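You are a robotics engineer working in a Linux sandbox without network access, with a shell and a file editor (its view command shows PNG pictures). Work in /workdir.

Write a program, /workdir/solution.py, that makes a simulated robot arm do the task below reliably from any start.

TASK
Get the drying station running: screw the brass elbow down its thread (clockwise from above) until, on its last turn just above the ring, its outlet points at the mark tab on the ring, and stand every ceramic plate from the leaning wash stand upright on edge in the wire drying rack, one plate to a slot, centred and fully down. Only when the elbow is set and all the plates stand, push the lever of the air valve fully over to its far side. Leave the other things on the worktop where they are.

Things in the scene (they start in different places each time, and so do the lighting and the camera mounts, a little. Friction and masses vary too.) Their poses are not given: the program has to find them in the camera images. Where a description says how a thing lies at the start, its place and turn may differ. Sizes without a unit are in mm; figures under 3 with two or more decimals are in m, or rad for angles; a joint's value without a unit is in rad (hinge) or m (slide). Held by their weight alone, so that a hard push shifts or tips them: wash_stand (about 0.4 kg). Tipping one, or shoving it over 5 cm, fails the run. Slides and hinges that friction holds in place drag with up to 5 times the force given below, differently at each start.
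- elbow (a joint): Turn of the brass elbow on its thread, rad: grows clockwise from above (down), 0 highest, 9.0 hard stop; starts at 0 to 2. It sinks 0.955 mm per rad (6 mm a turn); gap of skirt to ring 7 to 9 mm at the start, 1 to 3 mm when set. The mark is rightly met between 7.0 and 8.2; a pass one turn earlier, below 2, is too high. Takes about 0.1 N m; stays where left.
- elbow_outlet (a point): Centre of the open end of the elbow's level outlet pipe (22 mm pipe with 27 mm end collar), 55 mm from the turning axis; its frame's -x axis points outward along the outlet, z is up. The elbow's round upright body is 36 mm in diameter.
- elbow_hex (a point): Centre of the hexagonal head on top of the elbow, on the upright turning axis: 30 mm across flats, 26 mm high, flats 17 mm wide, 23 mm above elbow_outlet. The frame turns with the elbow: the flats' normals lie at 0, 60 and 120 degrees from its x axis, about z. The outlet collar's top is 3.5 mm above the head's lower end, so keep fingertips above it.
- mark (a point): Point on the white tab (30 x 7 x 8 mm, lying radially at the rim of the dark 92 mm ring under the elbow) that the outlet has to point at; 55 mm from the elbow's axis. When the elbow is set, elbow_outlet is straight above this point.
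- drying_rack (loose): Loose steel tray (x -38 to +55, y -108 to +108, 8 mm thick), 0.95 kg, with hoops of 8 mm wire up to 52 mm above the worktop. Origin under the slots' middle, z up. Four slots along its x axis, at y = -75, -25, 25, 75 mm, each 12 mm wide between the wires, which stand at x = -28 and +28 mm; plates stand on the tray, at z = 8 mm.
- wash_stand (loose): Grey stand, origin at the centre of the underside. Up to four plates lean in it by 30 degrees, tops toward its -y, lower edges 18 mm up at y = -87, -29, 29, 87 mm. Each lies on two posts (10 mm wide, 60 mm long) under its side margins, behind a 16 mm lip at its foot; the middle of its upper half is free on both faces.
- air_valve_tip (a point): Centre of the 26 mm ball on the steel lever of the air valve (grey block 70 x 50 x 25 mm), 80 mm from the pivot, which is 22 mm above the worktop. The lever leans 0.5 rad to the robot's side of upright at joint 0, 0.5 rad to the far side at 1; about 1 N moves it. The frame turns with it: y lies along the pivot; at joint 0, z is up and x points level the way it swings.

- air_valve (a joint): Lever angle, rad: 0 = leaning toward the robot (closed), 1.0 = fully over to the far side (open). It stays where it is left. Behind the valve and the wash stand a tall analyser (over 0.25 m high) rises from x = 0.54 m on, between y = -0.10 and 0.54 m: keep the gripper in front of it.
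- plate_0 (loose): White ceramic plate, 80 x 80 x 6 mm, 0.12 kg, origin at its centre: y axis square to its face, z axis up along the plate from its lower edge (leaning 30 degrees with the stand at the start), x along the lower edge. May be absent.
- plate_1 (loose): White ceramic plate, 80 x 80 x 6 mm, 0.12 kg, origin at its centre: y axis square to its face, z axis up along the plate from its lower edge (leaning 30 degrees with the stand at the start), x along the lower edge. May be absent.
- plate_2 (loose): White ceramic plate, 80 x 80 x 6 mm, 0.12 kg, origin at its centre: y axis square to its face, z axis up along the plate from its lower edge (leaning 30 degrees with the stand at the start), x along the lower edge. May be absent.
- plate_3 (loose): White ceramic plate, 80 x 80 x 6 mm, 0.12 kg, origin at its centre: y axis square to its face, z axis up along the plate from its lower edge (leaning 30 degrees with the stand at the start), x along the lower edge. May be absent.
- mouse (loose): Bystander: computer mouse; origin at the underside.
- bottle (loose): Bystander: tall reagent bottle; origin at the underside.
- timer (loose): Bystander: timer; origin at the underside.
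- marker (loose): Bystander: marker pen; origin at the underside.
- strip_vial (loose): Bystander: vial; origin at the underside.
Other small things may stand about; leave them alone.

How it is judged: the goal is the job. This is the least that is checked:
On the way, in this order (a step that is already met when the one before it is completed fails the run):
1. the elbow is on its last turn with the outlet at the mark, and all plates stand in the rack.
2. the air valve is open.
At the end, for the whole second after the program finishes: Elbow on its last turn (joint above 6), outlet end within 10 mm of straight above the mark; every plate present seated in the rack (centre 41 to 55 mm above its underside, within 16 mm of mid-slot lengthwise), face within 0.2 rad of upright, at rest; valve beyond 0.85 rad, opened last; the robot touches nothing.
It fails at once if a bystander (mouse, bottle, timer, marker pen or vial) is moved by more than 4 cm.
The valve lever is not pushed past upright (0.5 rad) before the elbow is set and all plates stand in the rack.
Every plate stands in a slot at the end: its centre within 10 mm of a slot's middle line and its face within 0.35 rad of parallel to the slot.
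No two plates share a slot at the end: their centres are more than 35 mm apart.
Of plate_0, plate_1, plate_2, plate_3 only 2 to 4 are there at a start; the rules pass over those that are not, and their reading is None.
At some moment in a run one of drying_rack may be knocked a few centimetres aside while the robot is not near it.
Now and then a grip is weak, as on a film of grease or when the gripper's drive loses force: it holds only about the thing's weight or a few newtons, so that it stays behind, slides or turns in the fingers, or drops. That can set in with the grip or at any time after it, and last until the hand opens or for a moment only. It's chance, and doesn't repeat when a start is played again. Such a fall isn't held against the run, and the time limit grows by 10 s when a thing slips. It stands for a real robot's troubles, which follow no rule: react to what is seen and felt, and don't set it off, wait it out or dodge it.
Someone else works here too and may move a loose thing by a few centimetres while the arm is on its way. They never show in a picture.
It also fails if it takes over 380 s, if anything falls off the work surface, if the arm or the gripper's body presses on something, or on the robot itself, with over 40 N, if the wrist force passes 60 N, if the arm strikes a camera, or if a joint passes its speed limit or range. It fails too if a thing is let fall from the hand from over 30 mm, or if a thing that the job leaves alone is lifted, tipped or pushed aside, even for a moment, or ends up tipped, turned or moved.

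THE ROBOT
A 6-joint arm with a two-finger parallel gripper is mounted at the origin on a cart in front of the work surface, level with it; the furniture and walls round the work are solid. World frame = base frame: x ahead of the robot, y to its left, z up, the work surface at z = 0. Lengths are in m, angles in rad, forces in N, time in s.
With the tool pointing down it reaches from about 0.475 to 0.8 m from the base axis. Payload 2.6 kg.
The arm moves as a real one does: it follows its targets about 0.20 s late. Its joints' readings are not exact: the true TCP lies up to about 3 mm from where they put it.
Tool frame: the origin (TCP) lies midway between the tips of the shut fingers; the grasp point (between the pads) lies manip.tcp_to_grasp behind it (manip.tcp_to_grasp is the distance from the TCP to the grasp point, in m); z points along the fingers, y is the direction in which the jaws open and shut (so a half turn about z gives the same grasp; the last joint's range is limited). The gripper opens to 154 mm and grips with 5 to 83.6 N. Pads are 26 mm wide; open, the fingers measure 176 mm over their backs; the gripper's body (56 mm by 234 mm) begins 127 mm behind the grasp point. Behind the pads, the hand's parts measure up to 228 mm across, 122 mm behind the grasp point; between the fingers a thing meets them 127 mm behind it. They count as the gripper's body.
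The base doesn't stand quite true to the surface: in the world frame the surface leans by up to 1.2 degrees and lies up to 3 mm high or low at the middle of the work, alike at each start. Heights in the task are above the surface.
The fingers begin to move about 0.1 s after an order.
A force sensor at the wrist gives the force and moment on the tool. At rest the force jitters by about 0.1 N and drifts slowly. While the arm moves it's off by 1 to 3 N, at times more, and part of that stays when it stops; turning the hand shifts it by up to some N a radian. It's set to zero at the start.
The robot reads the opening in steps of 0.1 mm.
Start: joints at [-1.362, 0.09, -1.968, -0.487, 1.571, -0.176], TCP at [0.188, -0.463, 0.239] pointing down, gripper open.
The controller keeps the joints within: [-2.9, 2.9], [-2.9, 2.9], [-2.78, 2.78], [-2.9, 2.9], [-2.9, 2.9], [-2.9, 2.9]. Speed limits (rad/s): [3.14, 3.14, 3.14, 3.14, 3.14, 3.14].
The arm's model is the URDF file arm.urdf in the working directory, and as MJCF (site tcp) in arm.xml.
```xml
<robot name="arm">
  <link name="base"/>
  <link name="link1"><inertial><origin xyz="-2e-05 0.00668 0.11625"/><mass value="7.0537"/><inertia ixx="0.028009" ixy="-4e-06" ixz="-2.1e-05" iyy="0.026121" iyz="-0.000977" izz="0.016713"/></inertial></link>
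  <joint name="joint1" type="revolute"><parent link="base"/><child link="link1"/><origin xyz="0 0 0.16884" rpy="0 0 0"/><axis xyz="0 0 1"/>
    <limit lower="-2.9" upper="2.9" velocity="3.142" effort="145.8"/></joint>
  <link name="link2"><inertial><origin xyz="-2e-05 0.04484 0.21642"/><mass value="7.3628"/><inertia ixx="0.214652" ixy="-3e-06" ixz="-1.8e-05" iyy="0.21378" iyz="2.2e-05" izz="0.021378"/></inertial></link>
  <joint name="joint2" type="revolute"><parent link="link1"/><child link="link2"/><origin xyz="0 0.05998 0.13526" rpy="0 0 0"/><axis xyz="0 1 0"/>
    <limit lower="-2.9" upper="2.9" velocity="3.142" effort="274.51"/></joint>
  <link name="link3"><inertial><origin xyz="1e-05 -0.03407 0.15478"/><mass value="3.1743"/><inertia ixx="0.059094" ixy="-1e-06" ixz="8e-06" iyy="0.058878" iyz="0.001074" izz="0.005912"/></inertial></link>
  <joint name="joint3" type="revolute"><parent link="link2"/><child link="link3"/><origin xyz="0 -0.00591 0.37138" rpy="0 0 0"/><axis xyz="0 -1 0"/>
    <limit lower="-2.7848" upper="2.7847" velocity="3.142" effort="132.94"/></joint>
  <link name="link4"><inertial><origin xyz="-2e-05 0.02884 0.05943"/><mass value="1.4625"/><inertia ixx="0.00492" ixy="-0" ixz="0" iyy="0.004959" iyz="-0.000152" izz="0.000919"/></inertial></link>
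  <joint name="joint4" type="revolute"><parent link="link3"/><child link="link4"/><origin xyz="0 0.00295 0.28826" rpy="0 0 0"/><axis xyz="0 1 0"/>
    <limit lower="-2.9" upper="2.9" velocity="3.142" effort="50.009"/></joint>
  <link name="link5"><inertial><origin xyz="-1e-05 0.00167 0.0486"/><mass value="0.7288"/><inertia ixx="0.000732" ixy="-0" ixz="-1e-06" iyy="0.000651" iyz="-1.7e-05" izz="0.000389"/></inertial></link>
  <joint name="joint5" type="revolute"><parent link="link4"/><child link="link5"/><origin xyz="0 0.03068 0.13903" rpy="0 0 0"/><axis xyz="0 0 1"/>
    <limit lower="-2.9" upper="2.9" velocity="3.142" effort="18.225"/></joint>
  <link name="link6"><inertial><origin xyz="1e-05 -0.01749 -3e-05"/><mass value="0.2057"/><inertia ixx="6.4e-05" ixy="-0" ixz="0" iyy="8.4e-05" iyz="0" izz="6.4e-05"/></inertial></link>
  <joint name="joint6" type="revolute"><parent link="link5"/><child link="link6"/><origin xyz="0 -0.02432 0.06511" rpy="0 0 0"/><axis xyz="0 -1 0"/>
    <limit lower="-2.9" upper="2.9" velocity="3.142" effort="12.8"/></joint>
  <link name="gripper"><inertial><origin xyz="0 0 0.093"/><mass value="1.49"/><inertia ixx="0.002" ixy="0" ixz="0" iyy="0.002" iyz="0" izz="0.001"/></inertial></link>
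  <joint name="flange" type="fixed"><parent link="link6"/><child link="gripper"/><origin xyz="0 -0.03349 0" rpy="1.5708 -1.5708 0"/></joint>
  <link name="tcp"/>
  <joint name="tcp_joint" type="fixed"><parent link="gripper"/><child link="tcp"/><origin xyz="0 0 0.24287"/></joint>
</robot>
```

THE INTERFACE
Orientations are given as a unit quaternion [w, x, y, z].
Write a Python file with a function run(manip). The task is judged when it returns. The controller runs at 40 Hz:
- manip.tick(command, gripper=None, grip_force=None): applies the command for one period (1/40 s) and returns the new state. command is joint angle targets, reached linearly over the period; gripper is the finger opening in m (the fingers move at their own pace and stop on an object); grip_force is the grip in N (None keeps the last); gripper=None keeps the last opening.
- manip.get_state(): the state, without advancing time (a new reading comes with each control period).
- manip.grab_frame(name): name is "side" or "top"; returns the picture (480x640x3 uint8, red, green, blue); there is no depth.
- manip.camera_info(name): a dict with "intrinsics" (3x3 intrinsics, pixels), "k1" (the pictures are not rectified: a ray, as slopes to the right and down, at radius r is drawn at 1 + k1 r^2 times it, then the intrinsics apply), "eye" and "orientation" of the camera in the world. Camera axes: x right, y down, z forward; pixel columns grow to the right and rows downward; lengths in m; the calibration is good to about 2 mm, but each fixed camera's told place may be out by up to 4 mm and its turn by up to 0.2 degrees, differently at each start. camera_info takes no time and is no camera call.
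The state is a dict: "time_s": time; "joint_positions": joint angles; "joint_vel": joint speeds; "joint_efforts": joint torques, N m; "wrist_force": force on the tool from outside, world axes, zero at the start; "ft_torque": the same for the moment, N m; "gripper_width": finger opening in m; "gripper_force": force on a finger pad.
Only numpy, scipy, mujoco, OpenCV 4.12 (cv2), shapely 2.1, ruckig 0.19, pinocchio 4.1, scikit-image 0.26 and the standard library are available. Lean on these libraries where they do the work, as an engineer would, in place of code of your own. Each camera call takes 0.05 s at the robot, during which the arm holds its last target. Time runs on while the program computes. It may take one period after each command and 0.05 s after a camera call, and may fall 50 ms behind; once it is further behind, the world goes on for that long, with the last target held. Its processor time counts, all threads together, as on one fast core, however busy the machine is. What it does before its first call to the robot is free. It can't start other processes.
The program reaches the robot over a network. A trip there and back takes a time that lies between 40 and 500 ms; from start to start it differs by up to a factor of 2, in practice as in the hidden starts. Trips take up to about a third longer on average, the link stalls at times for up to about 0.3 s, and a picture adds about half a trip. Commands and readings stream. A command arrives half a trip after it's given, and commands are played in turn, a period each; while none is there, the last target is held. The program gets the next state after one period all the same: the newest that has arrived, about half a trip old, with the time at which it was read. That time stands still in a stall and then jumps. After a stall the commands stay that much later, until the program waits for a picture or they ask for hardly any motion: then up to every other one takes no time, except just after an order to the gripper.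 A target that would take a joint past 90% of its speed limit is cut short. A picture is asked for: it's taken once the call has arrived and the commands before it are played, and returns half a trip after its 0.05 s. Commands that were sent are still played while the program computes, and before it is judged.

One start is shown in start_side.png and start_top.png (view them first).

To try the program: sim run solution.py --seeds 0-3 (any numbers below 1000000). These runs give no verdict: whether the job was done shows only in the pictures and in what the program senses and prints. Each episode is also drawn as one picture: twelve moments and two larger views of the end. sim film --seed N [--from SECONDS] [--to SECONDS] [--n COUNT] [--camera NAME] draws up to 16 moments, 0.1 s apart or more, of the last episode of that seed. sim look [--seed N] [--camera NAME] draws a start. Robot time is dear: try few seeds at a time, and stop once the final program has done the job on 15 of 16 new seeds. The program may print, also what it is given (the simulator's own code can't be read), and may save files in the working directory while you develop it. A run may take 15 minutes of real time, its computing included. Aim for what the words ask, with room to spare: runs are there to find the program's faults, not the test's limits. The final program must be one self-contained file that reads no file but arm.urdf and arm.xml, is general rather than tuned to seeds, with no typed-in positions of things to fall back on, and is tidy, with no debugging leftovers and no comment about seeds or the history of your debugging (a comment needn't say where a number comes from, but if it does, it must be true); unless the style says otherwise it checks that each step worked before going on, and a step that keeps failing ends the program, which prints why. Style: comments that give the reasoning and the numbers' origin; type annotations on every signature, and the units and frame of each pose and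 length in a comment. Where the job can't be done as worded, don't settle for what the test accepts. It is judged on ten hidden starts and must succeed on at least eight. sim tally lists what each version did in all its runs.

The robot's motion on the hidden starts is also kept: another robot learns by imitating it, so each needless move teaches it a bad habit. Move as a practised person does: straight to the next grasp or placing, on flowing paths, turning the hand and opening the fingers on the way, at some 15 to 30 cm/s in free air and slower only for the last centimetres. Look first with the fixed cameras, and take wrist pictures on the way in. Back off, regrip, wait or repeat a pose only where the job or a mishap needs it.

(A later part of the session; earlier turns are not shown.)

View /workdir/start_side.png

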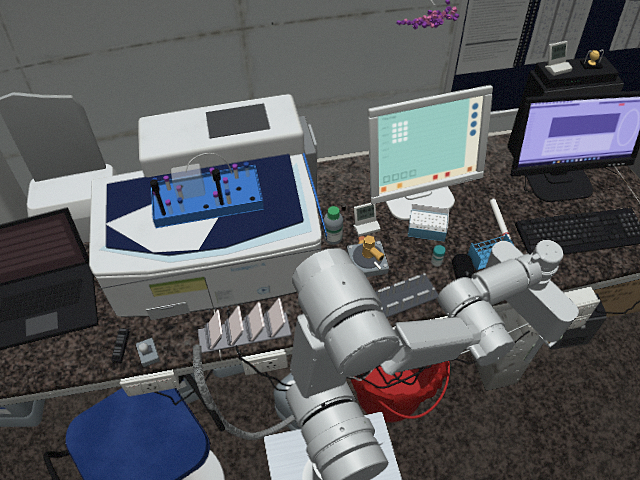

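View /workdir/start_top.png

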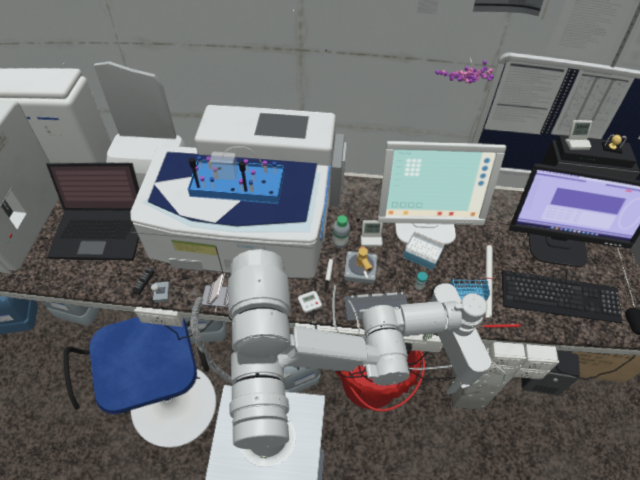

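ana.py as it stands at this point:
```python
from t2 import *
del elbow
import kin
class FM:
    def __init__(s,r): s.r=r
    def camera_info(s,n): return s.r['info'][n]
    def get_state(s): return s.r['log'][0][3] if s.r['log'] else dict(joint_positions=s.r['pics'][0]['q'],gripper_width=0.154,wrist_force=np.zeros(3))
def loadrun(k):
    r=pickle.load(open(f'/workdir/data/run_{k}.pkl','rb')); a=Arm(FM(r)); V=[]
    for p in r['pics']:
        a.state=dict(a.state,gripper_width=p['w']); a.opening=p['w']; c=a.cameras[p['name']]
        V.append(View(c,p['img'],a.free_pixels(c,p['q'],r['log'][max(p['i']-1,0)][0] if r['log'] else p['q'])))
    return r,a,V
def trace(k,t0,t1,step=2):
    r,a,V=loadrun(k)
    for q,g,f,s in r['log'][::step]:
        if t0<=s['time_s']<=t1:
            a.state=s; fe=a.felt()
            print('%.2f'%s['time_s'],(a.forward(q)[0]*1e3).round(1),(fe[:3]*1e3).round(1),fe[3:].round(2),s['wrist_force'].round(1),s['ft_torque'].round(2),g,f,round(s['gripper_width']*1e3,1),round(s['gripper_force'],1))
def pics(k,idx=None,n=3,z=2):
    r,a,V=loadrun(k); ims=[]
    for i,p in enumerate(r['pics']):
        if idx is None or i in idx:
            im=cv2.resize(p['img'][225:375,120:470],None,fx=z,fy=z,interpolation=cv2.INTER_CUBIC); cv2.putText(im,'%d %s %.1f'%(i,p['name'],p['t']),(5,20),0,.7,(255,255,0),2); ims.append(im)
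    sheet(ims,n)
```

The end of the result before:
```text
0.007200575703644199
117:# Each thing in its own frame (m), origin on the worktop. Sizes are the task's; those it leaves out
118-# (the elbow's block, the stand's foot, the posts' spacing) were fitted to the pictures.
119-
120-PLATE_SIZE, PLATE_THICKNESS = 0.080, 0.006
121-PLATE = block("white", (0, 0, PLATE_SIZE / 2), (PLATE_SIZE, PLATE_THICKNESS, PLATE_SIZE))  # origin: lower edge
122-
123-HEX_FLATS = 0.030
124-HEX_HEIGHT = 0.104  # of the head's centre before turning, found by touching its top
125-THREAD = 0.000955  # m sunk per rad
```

```bash
cd /workdir && md5sum solution.py && sim run solution.py --seeds 200-203 | cut -c1-220
```

```text
f435a946a5bd838270fb34cd91e9d874  solution.py
seed 200: ran (62.25 s, 1.02 s of it while the program computed)
  peaks (forces smoothed over 0.04 s; joint_speed as a share of its limit): {'wrist_N': 30.81, 'joint_speed': 0.71}
  printed:
    Done: the outlet is +0.02 rad from the mark, the plates stand +4, +1, +0, +0 mm from mid-slot, and the valve is open.
seed 201: ran (52.44 s, 0.71 s of it while the program computed)
  peaks (forces smoothed over 0.04 s; joint_speed as a share of its limit): {'wrist_N': 27.45, 'joint_speed': 0.7}; upsets: ['drying_rack knocked at 45.2 s']
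  printed:
    The rack has moved by 33 mm.
    Done: the outlet is +0.02 rad from the mark, the plates stand -1, -5, -5 mm from mid-slot, and the valve is open.
seed 202: ran (73.11 s, 0.9 s of it while the program computed)
  peaks (forces smoothed over 0.04 s; joint_speed as a share of its limit): {'wrist_N': 28.73, 'joint_speed': 0.74}; upsets: ['drying_rack knocked at 22.6 s']
  printed:
    The rack has moved by 43 mm.
    Mishap: a plate stands +47 mm from the middle of its slot.
    Done: the outlet is +0.03 rad from the mark, the plates stand +3, +5, +5, +3 mm from mid-slot, and the valve is open.
seed 203: ran (63.24 s, 0.89 s of it while the program computed)
  peaks (forces smoothed over 0.04 s; joint_speed as a share of its limit): {'wrist_N': 26.13, 'joint_speed': 0.71}; upsets: ['drying_rack was moved 23 mm at 2.5 s', 'drying_rack knocked at 27.4 s']
  printed:
    The rack has moved by 39 mm.
    Mishap: a plate stands +16 mm from the middle of its slot.
    Mishap: a plate stands -14 mm from the middle of its slot.
    Done: the outlet is +0.02 rad from the mark, the plates stand +4, +9 mm from mid-slot, and the valve is open.
seed 200 drawn, picture: /workdir/pics/film_114_200.png
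seed 201 drawn, picture: /workdir/pics/film_114_201.png
seed 202 drawn, picture: /workdir/pics/film_114_202.png
seed 203 drawn, picture: /workdir/pics/film_114_203.png
4 run
```

```bash
cd /workdir && sim run rec.py --seeds 202,203 | cut -c1-200 | grep -vE "drawn|follow .'side"
```

View /workdir/pics/film_114_202.png

```text
seed 202: ran (73.44 s, 1.06 s of it while the program computed)
  peaks (forces smoothed over 0.04 s; joint_speed as a share of its limit): {'wrist_N': 28.73, 'joint_speed': 0.74}; upsets: ['drying_rack knocked at 22.6 s']
  printed:
    18.0     unmoved ('side', True, 0.45)
    22.4     unmoved ('top', True, 0.81)
    27.4     unmoved ('side', True, 0.39)
    29.0     follow ('top', 0.88, [-42.5, 1.2, 0.4])
    29.0     refit_racked (3, [47.2, 0.7, -13.0, 12.7])
    29.0 The rack has moved by 43 mm.
    32.0     unmoved ('top', True, 0.53)
    34.2 Mishap: a plate stands +47 mm from the middle of its slot.
    43.2     unmoved ('side', True, 0.34)
    44.7     follow ('top', 0.91, [0.1, -1.8, -3.3])
    44.7     refit_racked (2, [5.7, -0.3, -1.0, -2.0])
    44.8     refit_racked (3, [7.1, -0.2, 3.4, -4.9])
    48.2     unmoved ('top', True, 0.4)
    53.8     unmoved ('side', True, 0.23)
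    55.3     follow ('top', 0.92, [0.1, -0.7, 5.3])
    55.3     refit_racked (1, [5.4, -1.3, -2.5, -13.9])
    59.1     unmoved ('top', True, 0.41)
    66.1     follow ('top', 0.93, [-0.0, -0.7, 7.5])
    66.2     refit_racked (0, [4.1, -2.1, -4.1, -18.4])
    66.2     refit_racked (1, [5.3, -1.8, -5.6, -10.0])
    66.2     refit_racked (2, [4.8, 0.2, 3.2, -1.4])
    66.2     refit_racked (3, [7.3, 0.1, 5.9, -3.4])
    72.0     follow ('top', 0.93, [-0.0, 0.1, 1.6])
    72.0 Done: the outlet is +0.03 rad from the mark, the plates stand +7, +5, +5, +4 mm from mid-slot, and the valve is open.
    data/run_0.37314.pkl
seed 203: ran (62.98 s, 0.72 s of it while the program computed)
  peaks (forces smoothed over 0.04 s; joint_speed as a share of its limit): {'wrist_N': 24.19, 'joint_speed': 0.71}; upsets: ['drying_rack was moved 23 mm at 2.4 s', 'drying_rack knocked at 27.4 s']
  printed:
    18.5     unmoved ('side', True, 0.4)
    22.9     unmoved ('top', True, 0.84)
    28.1     unmoved ('side', True, 0.35)
    29.8     follow ('top', 0.91, [26.1, 30.0, 11.0])
    29.8     refit_racked (3, [18.8, 0.1, -17.9, 27.0])
    29.8 The rack has moved by 39 mm.
    32.9     unmoved ('top', True, 0.59)
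    35.0 Mishap: a plate stands +19 mm from the middle of its slot.
    44.2     follow ('top', 0.92, [0.1, -0.7, -3.0])
    44.2     refit_racked (2, [7.0, -1.0, -0.9, -0.9])
    44.2     refit_racked (3, [-17.0, 0.1, -12.1, 1.9])
    44.3 Mishap: a plate stands -17 mm from the middle of its slot.
    55.9     follow ('top', 0.93, [0.0, -0.6, -1.9])
    55.9     refit_racked (2, [6.9, -1.0, -9.1, 1.1])
    55.9     refit_racked (3, [4.0, -0.4, 9.4, -10.8])
    61.5     follow ('top', 0.93, [-0.2, -0.2, 1.7])
    61.5 Done: the outlet is +0.02 rad from the mark, the plates stand +4, +7 mm from mid-slot, and the valve is open.
    data/run_0.37376.pkl
2 run
```

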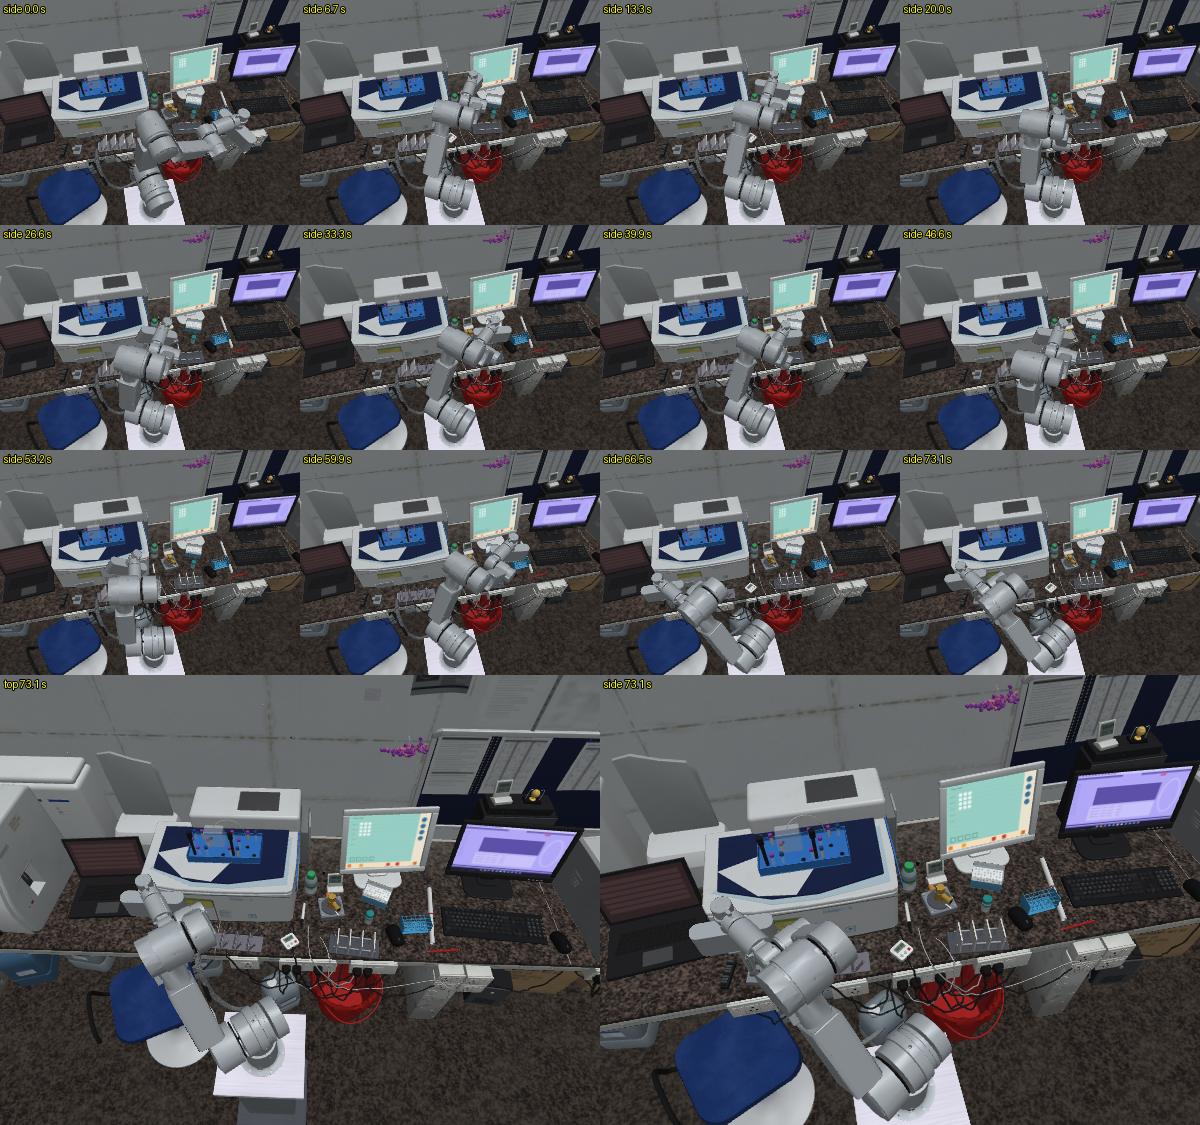

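```bash
cd /workdir && cp data/run_0.37376.pkl data/run_s203.pkl; python - <<'E'
from ana import *
r,a,V=loadrun('s203'); idx=[i for i,p in enumerate(r['pics']) if p['name']=='top']; print([(i,round(r['pics'][i]['t'],1)) for i in idx])
ims=[]
for i in idx[1:]:
    v=V[i]; im=(v.image*(0.75+0.25*v.free[...,None])).astype(np.uint8)[255:325,305:410]
    im=cv2.resize(im,None,fx=6,fy=6,interpolation=cv2.INTER_CUBIC); cv2.putText(im,'%d %.1f'%(i,r['pics'][i]['t']),(5,20),0,.7,(255,255,0),2); ims.append(im)
sheet(ims,3)
E
```

View /tmp/a.png

```text
[(0, 0.2), (4, 20.0), (5, 22.9), (8, 29.7), (9, 32.9), (12, 44.2), (14, 55.9), (15, 61.5)]
```

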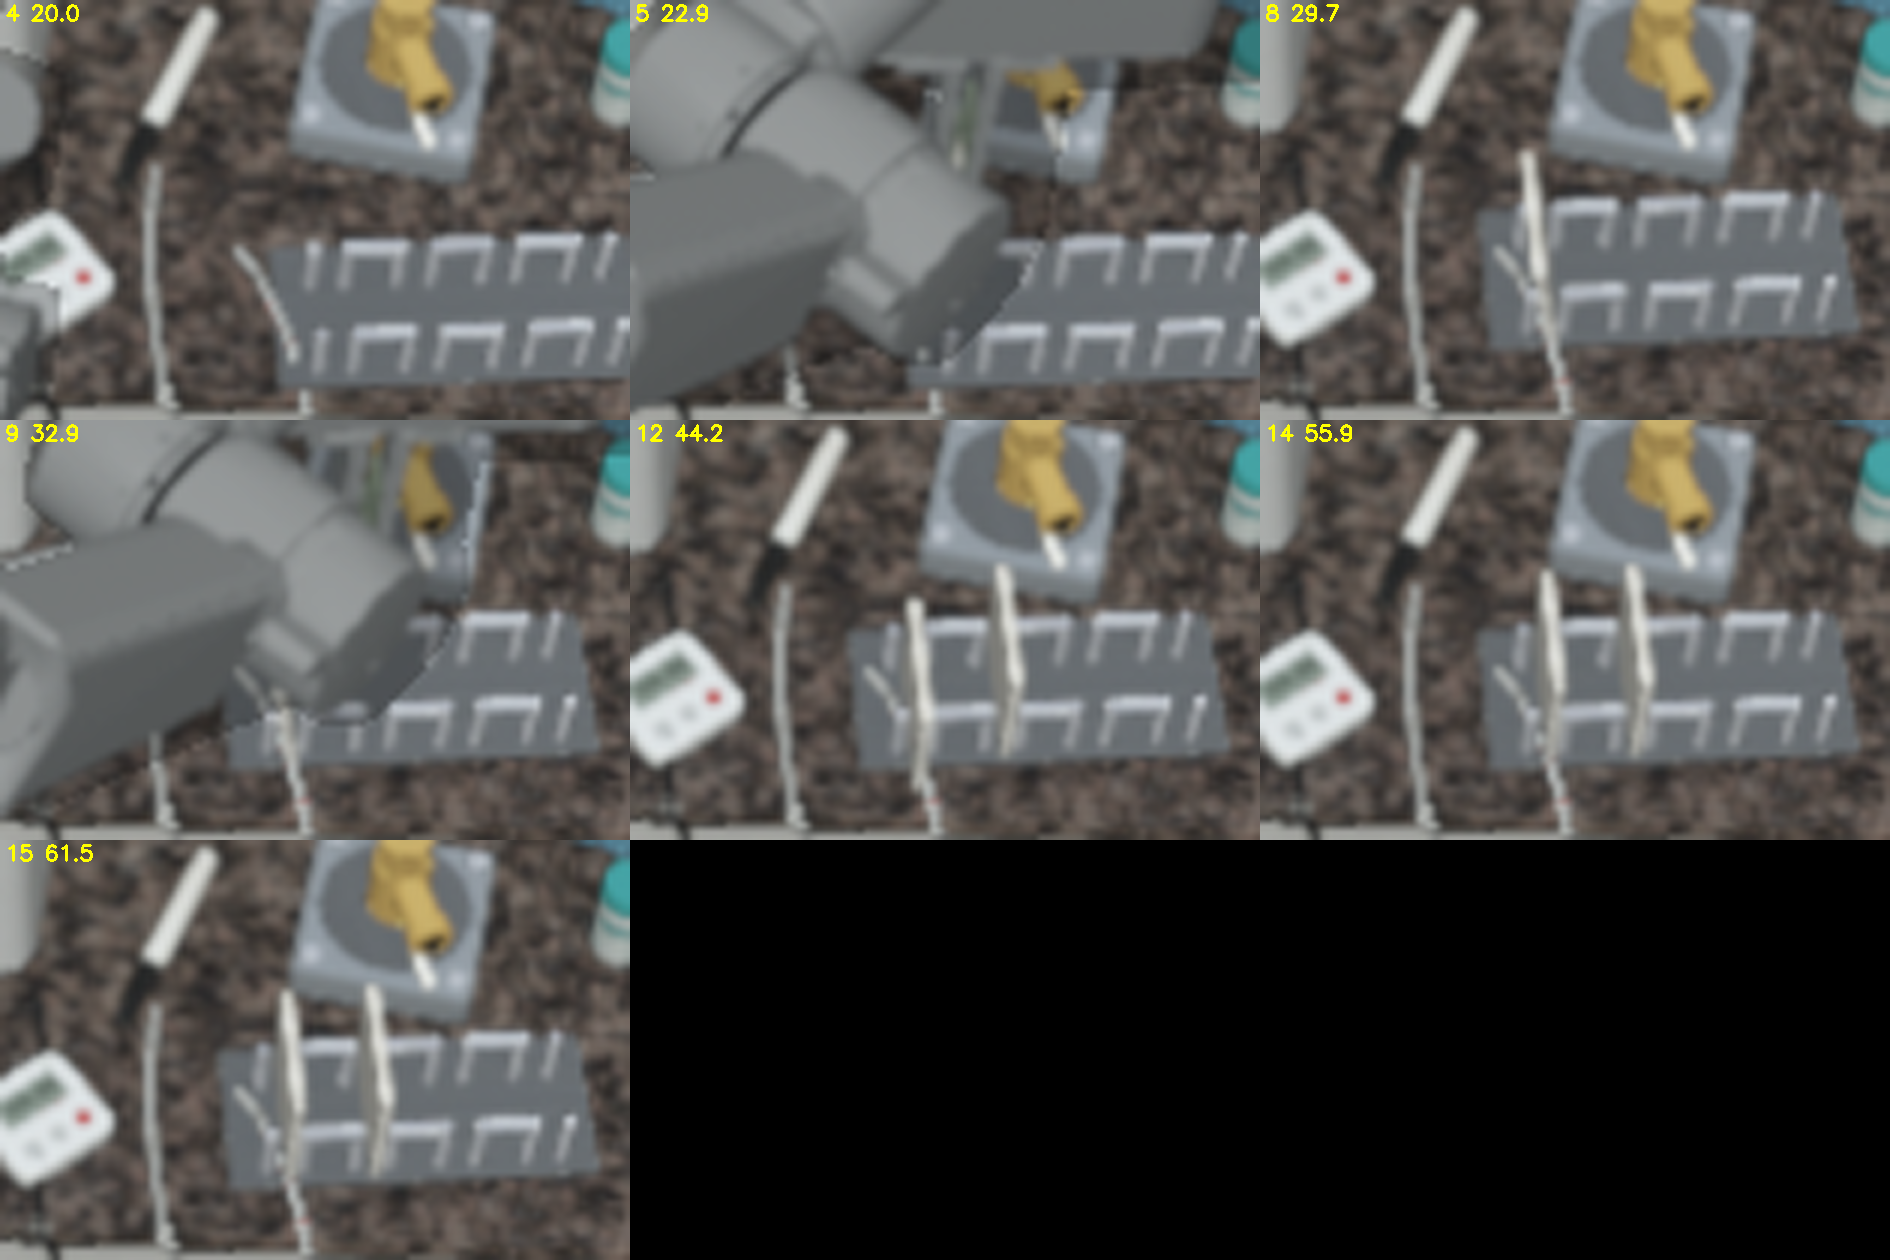

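```bash
cd /workdir && cat > t10.py <<'E'
from ana import *
r,a,V=loadrun('s203'); v=V[8]
rack0=locate(V[4],lambda p:rack_model(p,{}),BESIDE_ANALYSER,YAWS)[0]
pl={3:np.zeros(4)}
rack,l=follow(v,lambda p:rack_model(p,pl),rack0,0.002); print(rack,l)
model=lambda p: rack_model(rack,{3:p})
trials=[np.array([x,0,0,0]) for x in np.arange(-0.028,0.029,0.0035)]
focus=join(*(racked_plate(3,p) for p in trials)).placed(rack)
P=Patch(v,focus); P.adapt(model(pl[3])); print(P.colours[4:8].round())
print([round(P.cost(model(p))) for p in trials])
best=min(trials,key=lambda p:P.cost(model(p)))
ims=[]
for n in (1,2,3,5,10):
    p=fit([v],model,best,(0.0015,0.001,0.015,0.03),n,focus)[0]; print(n,p)
for p in (pl[3],best,p): ims.append(show(v,model(p),6))
sheet(ims,1); print(refit_racked(v,rack,pl,3))
E
python t10.py
```

View /tmp/a.png

```text
[ 0.4761 -0.3023  0.0951] 0.9131452441215515
[[ 88.  88.  89.]
 [109. 110. 107.]
 [228. 228. 220.]
 [150. 148. 143.]]
[307, 299, 291, 284, 277, 268, 255, 247, 239, 232, 229, 226, 227, 228, 232, 238, 243]
1 [ 0.0125  0.0002 -0.0131  0.0212]
2 [ 0.0134  0.0003 -0.0129  0.0287]
3 [ 0.0161  0.0003 -0.0192  0.0346]
5 [ 0.0194  0.0004 -0.0183  0.0294]
10 [ 0.0189  0.0003 -0.0186  0.0241]
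[ 0.018   0.0005 -0.0148  0.0258]
```

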